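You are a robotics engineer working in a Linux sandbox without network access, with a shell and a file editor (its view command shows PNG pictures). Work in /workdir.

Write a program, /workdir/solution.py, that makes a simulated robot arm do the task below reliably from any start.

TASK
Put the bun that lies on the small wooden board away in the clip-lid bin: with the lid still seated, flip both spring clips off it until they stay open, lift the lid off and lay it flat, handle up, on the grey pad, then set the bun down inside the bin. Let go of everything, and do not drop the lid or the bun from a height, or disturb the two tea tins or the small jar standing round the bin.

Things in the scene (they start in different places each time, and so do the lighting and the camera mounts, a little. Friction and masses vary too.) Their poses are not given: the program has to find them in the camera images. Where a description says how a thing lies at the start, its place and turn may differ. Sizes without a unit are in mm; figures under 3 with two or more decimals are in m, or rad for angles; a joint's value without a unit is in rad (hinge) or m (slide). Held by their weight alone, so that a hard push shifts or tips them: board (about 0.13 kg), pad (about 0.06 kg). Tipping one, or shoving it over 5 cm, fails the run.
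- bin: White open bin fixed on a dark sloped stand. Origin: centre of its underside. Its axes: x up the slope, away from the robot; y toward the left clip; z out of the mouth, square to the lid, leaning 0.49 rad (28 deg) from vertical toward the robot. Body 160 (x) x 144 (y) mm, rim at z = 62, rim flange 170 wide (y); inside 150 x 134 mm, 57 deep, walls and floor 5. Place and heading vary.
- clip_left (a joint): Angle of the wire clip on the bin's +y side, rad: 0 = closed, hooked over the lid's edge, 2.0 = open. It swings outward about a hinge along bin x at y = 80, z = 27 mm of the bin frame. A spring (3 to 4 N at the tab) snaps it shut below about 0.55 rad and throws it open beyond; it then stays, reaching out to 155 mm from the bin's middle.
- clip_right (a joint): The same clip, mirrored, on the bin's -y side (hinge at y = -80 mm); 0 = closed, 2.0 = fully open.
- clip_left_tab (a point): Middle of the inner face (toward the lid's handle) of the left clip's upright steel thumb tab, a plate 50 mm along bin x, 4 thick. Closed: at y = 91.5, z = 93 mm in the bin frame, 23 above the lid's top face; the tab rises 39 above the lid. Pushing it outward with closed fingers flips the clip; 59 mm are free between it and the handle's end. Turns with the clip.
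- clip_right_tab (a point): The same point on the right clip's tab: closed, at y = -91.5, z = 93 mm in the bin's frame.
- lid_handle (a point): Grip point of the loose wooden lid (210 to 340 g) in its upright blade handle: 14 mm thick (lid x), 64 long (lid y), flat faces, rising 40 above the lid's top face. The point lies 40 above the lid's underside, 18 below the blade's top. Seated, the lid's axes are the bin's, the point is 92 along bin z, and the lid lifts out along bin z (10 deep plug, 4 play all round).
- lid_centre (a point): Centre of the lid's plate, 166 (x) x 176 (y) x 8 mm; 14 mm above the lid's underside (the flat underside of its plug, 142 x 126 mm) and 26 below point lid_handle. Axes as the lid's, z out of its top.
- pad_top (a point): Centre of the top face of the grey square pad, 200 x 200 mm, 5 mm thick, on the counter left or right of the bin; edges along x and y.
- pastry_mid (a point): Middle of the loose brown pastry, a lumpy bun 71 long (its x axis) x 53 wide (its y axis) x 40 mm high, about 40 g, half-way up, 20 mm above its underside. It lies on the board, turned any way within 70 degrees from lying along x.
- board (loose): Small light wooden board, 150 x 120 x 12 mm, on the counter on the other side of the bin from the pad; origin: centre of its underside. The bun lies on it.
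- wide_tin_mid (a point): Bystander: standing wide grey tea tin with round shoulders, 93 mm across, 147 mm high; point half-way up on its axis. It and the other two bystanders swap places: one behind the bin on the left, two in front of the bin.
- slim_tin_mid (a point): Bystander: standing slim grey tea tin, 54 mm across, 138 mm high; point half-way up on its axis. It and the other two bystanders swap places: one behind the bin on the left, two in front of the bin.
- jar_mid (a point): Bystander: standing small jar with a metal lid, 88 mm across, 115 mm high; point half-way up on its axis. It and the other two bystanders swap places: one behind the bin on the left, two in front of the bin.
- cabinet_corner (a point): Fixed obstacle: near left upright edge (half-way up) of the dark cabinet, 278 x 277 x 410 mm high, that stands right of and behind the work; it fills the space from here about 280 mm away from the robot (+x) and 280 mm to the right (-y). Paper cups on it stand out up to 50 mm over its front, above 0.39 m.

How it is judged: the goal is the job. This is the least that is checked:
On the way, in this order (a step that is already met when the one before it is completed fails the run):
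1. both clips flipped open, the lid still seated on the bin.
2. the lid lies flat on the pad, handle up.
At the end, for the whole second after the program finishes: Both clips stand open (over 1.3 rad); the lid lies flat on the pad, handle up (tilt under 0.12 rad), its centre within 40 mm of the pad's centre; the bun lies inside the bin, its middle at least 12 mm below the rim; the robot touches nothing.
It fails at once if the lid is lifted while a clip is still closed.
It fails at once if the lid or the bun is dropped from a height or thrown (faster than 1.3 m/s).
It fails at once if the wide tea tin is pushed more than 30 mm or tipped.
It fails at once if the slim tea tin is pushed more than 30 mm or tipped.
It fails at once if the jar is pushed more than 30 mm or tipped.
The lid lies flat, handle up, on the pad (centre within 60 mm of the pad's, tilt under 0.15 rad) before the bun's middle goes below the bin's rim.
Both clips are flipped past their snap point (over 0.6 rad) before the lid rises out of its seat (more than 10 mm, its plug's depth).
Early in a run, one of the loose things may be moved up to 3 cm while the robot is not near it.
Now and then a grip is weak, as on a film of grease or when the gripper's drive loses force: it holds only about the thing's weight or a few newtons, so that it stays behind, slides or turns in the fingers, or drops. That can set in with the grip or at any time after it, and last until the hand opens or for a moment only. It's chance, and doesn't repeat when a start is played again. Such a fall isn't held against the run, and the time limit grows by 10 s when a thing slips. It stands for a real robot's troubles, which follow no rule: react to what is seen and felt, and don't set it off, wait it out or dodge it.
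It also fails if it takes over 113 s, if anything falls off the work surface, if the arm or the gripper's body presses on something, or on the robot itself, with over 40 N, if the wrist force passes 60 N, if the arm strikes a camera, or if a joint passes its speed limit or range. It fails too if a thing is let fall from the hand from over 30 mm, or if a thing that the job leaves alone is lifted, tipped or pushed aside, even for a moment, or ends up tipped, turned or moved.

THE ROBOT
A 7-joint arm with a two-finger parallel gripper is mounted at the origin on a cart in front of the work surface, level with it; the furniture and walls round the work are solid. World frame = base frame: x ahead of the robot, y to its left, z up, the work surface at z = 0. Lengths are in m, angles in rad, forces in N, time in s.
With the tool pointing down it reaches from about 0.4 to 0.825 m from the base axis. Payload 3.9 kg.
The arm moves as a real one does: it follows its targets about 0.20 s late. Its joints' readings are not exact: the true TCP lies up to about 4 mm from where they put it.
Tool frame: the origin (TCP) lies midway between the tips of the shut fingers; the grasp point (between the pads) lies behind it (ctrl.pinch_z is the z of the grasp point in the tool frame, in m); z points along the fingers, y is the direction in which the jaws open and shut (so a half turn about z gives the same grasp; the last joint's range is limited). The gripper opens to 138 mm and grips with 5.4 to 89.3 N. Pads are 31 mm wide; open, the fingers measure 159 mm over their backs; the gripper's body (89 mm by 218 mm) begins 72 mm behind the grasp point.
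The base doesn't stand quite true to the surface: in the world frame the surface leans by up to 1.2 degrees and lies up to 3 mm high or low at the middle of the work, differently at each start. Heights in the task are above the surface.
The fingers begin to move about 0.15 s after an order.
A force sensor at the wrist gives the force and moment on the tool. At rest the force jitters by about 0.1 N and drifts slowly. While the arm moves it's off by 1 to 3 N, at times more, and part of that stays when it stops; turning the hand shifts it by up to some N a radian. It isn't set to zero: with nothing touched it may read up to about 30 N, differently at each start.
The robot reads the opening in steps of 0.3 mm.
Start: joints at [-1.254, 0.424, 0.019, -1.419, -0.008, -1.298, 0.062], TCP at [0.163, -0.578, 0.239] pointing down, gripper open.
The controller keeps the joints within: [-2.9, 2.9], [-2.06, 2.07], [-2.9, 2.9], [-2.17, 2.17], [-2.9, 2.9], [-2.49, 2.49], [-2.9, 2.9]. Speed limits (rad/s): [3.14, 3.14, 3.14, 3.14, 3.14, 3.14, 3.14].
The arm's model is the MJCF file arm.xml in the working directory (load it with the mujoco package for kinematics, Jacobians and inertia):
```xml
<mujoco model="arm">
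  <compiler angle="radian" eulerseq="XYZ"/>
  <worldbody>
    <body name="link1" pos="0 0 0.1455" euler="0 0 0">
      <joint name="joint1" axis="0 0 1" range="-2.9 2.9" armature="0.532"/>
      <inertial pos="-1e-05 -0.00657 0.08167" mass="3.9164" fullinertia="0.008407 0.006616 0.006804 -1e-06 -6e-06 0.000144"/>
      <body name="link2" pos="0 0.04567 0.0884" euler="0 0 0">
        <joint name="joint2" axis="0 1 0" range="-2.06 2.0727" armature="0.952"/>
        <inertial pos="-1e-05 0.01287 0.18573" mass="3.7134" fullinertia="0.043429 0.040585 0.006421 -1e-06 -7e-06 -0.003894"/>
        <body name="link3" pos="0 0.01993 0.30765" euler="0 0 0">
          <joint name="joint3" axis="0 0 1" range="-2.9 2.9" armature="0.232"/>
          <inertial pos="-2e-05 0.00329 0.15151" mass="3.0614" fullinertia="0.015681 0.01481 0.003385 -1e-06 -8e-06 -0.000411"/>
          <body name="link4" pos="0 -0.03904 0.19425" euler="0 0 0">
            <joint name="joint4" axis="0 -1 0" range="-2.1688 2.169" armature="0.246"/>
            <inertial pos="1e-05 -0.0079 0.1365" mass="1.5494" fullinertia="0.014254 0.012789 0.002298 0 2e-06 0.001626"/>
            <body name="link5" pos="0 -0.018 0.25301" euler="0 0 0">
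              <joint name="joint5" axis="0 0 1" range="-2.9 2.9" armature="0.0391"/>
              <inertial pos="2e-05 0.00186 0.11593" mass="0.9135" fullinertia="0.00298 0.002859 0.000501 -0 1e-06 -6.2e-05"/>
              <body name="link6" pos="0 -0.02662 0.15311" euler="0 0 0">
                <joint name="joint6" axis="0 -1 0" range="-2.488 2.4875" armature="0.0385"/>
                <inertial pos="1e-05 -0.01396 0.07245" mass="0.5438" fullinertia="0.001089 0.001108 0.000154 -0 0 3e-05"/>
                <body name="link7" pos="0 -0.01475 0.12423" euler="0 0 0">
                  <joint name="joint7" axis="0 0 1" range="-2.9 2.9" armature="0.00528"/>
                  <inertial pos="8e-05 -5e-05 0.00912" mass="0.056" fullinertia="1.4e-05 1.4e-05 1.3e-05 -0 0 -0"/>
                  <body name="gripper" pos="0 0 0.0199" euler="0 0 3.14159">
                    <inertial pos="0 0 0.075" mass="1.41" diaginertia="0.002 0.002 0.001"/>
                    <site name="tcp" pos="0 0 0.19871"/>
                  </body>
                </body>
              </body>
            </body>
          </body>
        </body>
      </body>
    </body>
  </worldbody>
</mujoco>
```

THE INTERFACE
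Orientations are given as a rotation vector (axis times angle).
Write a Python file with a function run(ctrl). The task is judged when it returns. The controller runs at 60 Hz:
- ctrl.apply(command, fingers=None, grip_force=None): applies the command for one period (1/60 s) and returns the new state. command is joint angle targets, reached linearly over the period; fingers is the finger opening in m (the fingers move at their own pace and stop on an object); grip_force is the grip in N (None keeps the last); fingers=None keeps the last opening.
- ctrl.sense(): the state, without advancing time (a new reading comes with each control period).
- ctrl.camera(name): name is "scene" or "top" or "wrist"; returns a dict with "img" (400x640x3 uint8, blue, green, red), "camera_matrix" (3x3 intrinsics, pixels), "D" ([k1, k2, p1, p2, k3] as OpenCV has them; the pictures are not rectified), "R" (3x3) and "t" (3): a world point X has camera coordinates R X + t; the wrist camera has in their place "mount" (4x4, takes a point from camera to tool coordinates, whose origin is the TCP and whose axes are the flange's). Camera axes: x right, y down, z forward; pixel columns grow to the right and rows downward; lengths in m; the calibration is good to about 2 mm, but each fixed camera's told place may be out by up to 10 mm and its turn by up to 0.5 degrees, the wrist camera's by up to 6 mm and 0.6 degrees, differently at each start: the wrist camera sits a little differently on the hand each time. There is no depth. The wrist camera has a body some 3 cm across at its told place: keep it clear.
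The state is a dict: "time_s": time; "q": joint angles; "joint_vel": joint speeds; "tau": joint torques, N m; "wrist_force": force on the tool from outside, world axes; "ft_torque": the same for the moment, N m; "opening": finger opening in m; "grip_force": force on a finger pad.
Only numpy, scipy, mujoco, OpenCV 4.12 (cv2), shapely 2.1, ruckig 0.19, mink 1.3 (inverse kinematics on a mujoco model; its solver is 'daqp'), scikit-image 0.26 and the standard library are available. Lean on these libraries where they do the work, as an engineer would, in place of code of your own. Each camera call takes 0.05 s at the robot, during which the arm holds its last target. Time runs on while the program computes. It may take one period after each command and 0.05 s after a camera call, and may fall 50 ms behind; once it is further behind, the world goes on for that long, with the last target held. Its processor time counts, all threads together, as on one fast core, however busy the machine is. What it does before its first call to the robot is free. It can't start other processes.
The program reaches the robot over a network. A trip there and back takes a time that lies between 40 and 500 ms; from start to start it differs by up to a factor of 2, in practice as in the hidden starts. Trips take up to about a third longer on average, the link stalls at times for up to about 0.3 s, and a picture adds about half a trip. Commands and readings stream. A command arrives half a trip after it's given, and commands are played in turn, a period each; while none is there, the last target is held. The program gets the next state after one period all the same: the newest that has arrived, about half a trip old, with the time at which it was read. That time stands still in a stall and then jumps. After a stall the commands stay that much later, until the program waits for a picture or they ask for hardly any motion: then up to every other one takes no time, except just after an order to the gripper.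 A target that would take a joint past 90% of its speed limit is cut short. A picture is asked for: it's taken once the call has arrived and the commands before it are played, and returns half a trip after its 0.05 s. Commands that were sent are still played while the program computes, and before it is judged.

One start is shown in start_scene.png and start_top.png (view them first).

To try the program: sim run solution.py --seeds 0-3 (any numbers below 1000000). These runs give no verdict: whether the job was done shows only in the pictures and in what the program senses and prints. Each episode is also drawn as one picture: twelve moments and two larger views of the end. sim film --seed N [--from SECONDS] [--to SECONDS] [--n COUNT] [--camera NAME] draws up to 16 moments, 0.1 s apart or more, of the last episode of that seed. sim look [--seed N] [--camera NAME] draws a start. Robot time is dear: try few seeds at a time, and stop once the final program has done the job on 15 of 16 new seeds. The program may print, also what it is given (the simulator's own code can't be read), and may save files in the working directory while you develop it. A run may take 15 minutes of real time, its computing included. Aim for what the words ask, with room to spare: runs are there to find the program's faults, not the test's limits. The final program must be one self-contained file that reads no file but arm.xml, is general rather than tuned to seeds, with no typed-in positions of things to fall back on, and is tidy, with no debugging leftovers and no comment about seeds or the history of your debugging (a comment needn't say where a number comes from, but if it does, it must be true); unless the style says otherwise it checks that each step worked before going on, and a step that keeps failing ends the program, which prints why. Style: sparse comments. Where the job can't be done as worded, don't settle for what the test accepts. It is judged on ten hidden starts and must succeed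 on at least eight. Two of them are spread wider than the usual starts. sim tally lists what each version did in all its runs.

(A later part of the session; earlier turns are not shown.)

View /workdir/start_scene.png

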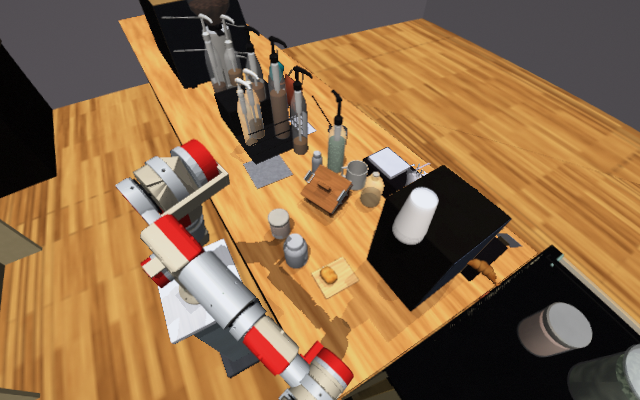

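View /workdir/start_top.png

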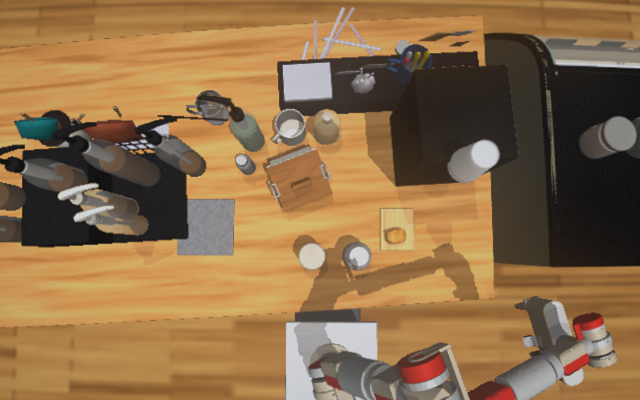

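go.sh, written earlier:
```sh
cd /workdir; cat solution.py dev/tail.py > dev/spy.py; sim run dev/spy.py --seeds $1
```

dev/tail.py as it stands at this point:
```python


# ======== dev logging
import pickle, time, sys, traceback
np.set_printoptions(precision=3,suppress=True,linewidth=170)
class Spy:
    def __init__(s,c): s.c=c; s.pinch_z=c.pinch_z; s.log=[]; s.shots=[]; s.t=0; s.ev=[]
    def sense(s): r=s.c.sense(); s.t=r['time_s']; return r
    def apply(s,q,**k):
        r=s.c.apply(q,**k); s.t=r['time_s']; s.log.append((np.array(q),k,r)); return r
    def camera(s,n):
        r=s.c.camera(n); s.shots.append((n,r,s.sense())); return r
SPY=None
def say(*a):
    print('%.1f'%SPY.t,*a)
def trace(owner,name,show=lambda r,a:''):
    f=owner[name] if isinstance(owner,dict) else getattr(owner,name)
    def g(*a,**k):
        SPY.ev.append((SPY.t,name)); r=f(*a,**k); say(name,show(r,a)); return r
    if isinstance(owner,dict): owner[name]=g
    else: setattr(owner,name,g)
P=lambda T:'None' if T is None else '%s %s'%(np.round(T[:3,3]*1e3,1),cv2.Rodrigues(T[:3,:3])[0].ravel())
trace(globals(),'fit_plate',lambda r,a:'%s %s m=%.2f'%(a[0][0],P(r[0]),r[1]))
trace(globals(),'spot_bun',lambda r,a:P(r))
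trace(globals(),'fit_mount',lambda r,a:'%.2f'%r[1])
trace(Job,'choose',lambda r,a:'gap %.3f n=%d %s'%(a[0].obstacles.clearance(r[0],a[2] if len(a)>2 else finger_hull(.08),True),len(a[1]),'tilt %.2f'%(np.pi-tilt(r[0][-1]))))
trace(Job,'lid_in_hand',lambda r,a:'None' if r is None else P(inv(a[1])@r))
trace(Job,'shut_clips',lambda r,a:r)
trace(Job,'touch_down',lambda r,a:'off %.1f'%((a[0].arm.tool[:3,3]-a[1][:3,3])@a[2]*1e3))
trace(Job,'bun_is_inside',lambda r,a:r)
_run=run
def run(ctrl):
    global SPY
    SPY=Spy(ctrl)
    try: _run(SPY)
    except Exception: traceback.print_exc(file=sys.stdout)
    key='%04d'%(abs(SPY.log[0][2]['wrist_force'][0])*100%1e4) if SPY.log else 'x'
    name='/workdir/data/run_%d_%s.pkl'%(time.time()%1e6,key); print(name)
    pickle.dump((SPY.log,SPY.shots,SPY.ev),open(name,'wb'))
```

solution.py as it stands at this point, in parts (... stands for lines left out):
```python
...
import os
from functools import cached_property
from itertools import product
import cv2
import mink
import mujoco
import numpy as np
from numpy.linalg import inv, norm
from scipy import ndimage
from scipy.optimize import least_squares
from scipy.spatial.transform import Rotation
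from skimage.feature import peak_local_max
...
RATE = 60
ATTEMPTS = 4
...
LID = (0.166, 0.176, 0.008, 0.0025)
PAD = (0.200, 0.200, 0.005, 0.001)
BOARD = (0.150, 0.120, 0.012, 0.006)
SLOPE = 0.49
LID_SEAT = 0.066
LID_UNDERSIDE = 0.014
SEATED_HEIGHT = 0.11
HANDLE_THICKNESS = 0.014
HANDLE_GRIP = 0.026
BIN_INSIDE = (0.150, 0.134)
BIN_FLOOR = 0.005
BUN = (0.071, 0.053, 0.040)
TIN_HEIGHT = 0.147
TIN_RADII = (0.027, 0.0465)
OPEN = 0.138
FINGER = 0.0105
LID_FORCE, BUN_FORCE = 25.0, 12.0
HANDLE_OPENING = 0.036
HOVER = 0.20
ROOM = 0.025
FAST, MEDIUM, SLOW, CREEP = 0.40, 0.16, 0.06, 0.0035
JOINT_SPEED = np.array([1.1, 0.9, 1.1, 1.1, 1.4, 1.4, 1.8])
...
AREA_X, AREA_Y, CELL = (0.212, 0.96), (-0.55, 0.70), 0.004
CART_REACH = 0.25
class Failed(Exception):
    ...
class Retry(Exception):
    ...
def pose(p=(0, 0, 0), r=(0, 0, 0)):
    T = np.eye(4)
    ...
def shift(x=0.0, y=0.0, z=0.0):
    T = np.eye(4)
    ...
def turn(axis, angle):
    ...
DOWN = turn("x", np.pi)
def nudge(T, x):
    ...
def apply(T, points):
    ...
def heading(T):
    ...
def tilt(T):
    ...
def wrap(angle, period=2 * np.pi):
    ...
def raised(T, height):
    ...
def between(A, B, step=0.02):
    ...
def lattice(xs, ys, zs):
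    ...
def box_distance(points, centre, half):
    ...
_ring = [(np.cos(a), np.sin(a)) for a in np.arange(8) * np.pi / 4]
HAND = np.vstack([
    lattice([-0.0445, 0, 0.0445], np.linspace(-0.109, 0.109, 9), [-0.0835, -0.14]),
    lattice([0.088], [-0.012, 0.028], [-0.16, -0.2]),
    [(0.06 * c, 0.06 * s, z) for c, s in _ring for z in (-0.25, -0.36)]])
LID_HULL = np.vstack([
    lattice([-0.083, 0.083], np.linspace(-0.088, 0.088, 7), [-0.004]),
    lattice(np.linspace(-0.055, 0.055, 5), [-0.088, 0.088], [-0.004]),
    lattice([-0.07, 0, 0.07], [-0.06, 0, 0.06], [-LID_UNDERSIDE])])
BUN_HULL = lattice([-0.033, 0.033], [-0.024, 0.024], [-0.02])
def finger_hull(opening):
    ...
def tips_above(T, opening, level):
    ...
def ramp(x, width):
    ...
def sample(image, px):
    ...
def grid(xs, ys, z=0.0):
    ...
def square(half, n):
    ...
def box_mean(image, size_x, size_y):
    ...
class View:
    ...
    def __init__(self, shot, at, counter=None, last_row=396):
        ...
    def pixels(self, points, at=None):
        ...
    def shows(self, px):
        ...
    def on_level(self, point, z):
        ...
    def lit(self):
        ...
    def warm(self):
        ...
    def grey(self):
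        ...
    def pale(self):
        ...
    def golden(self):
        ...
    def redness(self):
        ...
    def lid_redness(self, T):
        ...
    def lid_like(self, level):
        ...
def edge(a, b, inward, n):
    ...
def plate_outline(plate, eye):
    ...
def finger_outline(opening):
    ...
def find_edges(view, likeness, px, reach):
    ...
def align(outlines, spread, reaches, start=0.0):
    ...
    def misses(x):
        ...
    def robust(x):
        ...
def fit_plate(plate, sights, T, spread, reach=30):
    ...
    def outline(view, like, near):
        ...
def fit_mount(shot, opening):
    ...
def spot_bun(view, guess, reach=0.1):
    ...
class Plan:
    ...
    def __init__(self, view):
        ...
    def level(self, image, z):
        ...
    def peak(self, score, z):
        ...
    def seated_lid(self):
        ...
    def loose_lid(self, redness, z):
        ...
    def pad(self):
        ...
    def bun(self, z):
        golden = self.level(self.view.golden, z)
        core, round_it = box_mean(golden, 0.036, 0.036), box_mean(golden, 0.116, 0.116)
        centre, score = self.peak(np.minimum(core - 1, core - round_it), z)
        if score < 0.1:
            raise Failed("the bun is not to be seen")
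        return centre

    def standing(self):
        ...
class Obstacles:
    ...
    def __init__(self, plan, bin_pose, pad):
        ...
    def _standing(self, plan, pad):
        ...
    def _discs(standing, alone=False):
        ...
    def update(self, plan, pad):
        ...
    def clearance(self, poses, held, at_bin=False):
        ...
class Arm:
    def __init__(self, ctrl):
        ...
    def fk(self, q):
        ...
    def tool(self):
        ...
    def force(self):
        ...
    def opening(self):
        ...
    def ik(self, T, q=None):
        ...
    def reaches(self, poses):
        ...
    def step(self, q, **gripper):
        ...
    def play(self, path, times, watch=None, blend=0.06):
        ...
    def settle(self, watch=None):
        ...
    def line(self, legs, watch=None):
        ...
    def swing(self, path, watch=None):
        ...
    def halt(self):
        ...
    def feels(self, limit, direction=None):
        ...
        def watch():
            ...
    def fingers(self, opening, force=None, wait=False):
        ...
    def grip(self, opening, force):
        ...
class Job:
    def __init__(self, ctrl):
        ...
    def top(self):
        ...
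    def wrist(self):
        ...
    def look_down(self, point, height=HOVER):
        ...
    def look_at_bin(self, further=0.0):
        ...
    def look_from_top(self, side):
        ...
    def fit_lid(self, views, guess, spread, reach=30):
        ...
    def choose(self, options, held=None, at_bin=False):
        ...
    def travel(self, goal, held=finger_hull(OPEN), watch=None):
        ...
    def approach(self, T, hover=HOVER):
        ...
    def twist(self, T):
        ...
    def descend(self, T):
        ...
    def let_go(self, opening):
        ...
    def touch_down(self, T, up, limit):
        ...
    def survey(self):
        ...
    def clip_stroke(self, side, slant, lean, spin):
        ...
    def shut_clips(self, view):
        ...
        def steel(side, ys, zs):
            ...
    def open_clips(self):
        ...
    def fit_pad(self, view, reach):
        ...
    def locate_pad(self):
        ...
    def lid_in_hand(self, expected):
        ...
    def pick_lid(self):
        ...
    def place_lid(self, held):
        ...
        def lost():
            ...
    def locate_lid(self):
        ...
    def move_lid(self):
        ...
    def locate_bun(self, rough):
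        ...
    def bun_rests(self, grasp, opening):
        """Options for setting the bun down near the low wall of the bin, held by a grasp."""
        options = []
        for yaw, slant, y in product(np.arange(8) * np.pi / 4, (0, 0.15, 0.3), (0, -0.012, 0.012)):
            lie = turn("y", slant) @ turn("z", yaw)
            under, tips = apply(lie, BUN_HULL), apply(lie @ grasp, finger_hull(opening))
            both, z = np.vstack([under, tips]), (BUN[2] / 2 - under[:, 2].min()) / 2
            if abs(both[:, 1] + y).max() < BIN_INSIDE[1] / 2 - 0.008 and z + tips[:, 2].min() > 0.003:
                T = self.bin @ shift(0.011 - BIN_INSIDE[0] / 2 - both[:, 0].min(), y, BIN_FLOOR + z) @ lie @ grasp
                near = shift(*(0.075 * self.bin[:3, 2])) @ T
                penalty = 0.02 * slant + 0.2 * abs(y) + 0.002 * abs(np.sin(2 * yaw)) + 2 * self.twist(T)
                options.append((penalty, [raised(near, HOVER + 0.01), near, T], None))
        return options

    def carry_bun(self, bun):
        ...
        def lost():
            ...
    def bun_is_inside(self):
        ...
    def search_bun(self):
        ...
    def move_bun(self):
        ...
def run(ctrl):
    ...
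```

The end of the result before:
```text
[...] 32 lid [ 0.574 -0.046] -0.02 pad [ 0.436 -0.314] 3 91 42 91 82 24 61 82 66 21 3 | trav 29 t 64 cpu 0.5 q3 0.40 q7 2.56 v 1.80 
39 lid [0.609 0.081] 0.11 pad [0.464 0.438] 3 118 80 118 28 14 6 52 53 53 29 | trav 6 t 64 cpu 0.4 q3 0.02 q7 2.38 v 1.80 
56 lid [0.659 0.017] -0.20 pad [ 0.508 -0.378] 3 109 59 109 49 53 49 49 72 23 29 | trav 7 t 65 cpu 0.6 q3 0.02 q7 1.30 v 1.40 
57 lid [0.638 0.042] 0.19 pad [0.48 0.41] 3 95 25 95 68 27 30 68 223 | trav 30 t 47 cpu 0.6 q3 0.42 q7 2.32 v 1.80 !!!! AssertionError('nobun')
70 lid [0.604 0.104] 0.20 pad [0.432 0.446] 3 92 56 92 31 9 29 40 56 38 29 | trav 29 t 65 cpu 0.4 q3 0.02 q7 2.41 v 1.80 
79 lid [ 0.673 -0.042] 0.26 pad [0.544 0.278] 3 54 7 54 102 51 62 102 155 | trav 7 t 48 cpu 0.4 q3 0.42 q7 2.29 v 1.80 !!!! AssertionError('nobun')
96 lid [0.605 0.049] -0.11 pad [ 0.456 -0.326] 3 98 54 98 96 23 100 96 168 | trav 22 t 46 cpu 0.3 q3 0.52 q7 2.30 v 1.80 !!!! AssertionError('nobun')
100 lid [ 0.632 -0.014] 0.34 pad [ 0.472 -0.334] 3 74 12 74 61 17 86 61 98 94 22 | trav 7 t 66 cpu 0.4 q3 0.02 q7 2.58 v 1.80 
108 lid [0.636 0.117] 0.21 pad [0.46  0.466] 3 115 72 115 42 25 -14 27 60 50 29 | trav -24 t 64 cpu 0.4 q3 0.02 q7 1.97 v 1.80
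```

```bash
cd /workdir; python - <<'E'
exec(open('dev/ed.py').read())
sub("self.peak(np.minimum(core - 1, core - round_it), z)","self.peak(np.minimum(core - 1, core - round_it) * (self.points[..., 0] > CART_REACH + 0.02), z)")
sub("for yaw, slant, y in product(np.arange(8) * np.pi / 4, (0, 0.15, 0.3), (0, -0.012, 0.012)):","for yaw, slant, x, y in product(np.arange(8) * np.pi / 4, (0, 0.15, 0.3, 0.45), (0, 0.025), (0, -0.012, 0.012)):")
sub("shift(0.011 - BIN_INSIDE[0] / 2 - both[:, 0].min(), y, BIN_FLOOR + z)","shift(x + 0.011 - BIN_INSIDE[0] / 2 - both[:, 0].min(), y, BIN_FLOOR + z)")
sub("penalty = 0.02 * slant + 0.2 * abs(y)","penalty = 0.02 * slant + 0.3 * x + 0.2 * abs(y)")
save()
s=open('dev/tail.py').read()
s=s.replace("        r=s.c.apply(q,**k);","""        if s.fault is not None:
            s.fault-=1
            if s.fault==0: k=dict(k,fingers=s.log[-1][2]['opening']+.006); say('FAULT')
            if s.fault==-18: k=dict(k,fingers=0.); s.fault=None
        r=s.c.apply(q,**k);""").replace("s.ev=[]","s.ev=[]; s.fault=None")
s=s.replace("_run=run","""FAULTS=[]
_grip=Arm.grip
def grip(self,o,f):
    r=_grip(self,o,f); say('grip %.4f %.1f'%(r,self.state['grip_force']))
    if FAULTS and FAULTS[0][0]==('lid' if f>20 else 'bun'): SPY.fault=int(FAULTS.pop(0)[1]*60)+1
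    return r
Arm.grip=grip
_run=run""")
open('dev/tail.py','w').write(s)
open('dev/go.sh','w').write('''cd /workdir; cat solution.py dev/tail.py | sed "s/^FAULTS=.*/FAULTS=[$2]/" > dev/spy.py; sim run dev/spy.py --seeds $1''')
E
(python dev/mock.py -0.04 > data/mock1.txt &  python dev/mock.py 0.03 > data/mock2.txt &  python dev/mock.py > data/mock.txt; wait);  for f in data/mock*.txt; do echo $f; grep -E '!!!|^[a-z]| -?[0-9] \|' $f; done
sh dev/go.sh 23,78 "('lid',4.0),('bun',2.6)"
```

```text
data/mock.txt
data/mock1.txt
80 lid [0.43  0.018] -0.38 pad [0.248 0.394] 3 118 62 118 120 45 70 120 191 | trav 27 t 49 cpu 0.9 q3 0.44 q7 1.09 v 1.80 !!!! AssertionError('nobun')
data/mock2.txt
seed 23: ran (54.18 s, 0.42 s of it while the program computed)
  peaks (forces smoothed over 0.04 s; joint_speed as a share of its limit): {'wrist_N': 6.31, 'joint_speed': 0.41}
  printed:
    0.6 fit_mount 1.00
    0.6 fit_plate 0.166 [519.  -61.8 108.7] [-0.097 -0.482 -0.297] m=0.78
    0.7 choose gap 0.079 n=6 tilt 0.30
    5.4 fit_plate 0.166 [519.9 -54.4 111.5] [-0.091 -0.486 -0.304] m=0.76
    5.4 choose gap 0.040 n=18 tilt 0.36
    15.7 choose gap 0.081 n=6 tilt 0.30
    17.6 shut_clips []
    17.6 choose gap 0.154 n=20 tilt 0.00
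    20.8 fit_plate 0.2 [ 367.8 -456.7    6.7] [-0.005 -0.002 -0.003] m=1.00
    21.2 choose gap 0.017 n=90 tilt 0.41
    24.7 fit_plate 0.166 [520.2 -55.5 112.4] [-0.087 -0.488 -0.304] m=0.88
    27.2 grip 0.0156 24.9
    28.9 fit_plate 0.166 [505.5 -51.9 130.9] [-0.072 -0.4   -0.306] m=0.83
    28.9 lid_in_hand [ 0.  -0.5 -0.7] [0.002 0.005 0.001]
    28.9 choose gap 0.111 n=60 tilt 0.01
    31.6 FAULT
    the lid slipped out of the hand
    33.6 choose gap 0.138 n=20 tilt 0.00
    34.9 fit_plate 0.166 [ 372.8 -458.1   22.4] [-0.01  -0.005 -1.61 ] m=0.98
    34.9 fit_plate 0.2 [ 367.9 -456.9    7.2] [-0.007 -0.004 -0.002] m=1.00
    35.4 choose gap 0.071 n=20 tilt 0.00
    39.5 spot_bun [369.  256.4  32. ] [0.    0.    0.289]
    39.5 fit_plate 0.15 [373.1 255.3   2.7] [ 0.002  0.    -0.002] m=0.93
    39.5 choose gap 0.018 n=60 tilt 0.00
    43.6 grip 0.0512 12.0
    43.6 choose gap 0.021 n=120 tilt 0.34
    46.2 FAULT
    the bun slipped out of the hand
    48.3 choose gap 0.057 n=20 tilt 0.00
    50.7 spot_bun [490.9 -66.5  32. ] [0.    0.    1.201]
    50.7 choose gap 0.081 n=6 tilt 0.30
    52.7 spot_bun [494.9 -64.   68.3] [0.    0.    1.164]
    52.7 bun_is_inside True
    Done: the clips are open, the lid is on the pad and the bun is in the bin.
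    /workdir/data/run_217122_1318.pkl
seed 78: ran (80.27 s, 0.5 s of it while the program computed)
  peaks (forces smoothed over 0.04 s; joint_speed as a share of its limit): {'wrist_N': 17.05, 'joint_speed': 0.59}
  printed:
    0.7 fit_mount 1.00
    0.7 fit_plate 0.166 [655.7 -59.5 108.1] [ 0.058 -0.488  0.259] m=0.78
    0.9 choose gap 0.058 n=6 tilt 0.30
    4.4 fit_plate 0.166 [646.  -55.3 107.4] [ 0.069 -0.491  0.255] m=0.82
    4.4 choose gap 0.009 n=18 tilt 0.42
    15.3 choose gap 0.058 n=6 tilt 0.30
    18.0 shut_clips []
    18.0 choose gap 0.106 n=20 tilt 0.00
    20.6 fit_plate 0.2 [513.  245.3   3. ] [ 0.009  0.    -0.002] m=1.00
    21.0 choose gap 0.053 n=90 tilt 0.49
    25.0 fit_plate 0.166 [648.5 -55.7 106.2] [ 0.07  -0.491  0.253] m=0.92
    27.6 grip 0.0140 25.0
    29.5 fit_plate 0.166 [637.5 -59.1 126.9] [ 0.089 -0.5    0.259] m=0.94
    29.5 lid_in_hand [-0.2 -0.2  1.7] [ 0.019 -0.011  0.002]
    29.5 choose gap 0.046 n=60 tilt 0.02
    32.0 FAULT
    the lid slipped out of the hand
    34.1 choose gap 0.104 n=20 tilt 0.00
    35.7 fit_plate 0.166 [504.6 228.8  19.8] [ 0.016 -0.011  1.586] m=1.00
    35.7 fit_plate 0.2 [512.4 244.3   3.6] [ 0.009  0.    -0.002] m=0.56
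    36.1 choose gap 0.036 n=20 tilt 0.00
    40.1 spot_bun [ 480.5 -409.8   32. ] [0.    0.    0.222]
    40.1 fit_plate 0.15 [ 493.2 -393.2   -5.5] [ 0.005  0.    -0.004] m=0.92
    40.1 choose gap 0.028 n=60 tilt 0.00
    44.0 grip 0.0512 11.9
    44.0 choose gap 0.035 n=120 tilt 0.49
    46.6 FAULT
    the bun slipped out of the hand
    47.9 choose gap 0.052 n=20 tilt 0.00
    50.1 spot_bun [515.1   0.5  32. ] [0.    0.    1.539]
    50.1 choose gap 0.078 n=20 tilt 0.00
    52.0 spot_bun [515.    0.9  32. ] [0.   0.   1.34]
    52.0 fit_plate 0.15 [ 397.9 -121.6   -1.4] [-0.    -0.    -0.204] m=0.08
    52.1 choose gap 0.060 n=20 tilt 0.00
    55.4 spot_bun None
    the bun is hidden
    55.4 choose gap 0.063 n=20 tilt 0.00
    56.6 spot_bun [514.9  -4.9  32. ] [0.    0.    1.015]
    56.7 choose gap 0.078 n=20 tilt 0.00
    58.4 spot_bun [514.9   0.8  32. ] [0.    0.    1.343]
    58.4 fit_plate 0.15 [ 359.5 -124.    13.1] [ 0.    -0.     0.021] m=0.11
    58.5 choose gap 0.093 n=20 tilt 0.00
    60.8 spot_bun [514.2   2.9  32. ] [0.    0.    1.251]
    60.8 choose gap 0.011 n=60 tilt 0.00
    64.9 grip 0.0697 12.0
    64.9 choose gap 0.035 n=56 tilt 0.49
    74.7 touch_down off 6.2
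    76.9 choose gap 0.058 n=6 tilt 0.30
    78.8 spot_bun [625.4 -58.1  64.2] [ 0.     0.    -1.283]
    78.8 bun_is_inside True
    Done: the clips are open, the lid is on the pad and the bun is in the bin.
    /workdir/data/run_217164_0300.pkl
seed 23 drawn, picture: /workdir/pics/film_12_23.png
seed 78 drawn, picture: /workdir/pics/film_12_78.png
2 run
```

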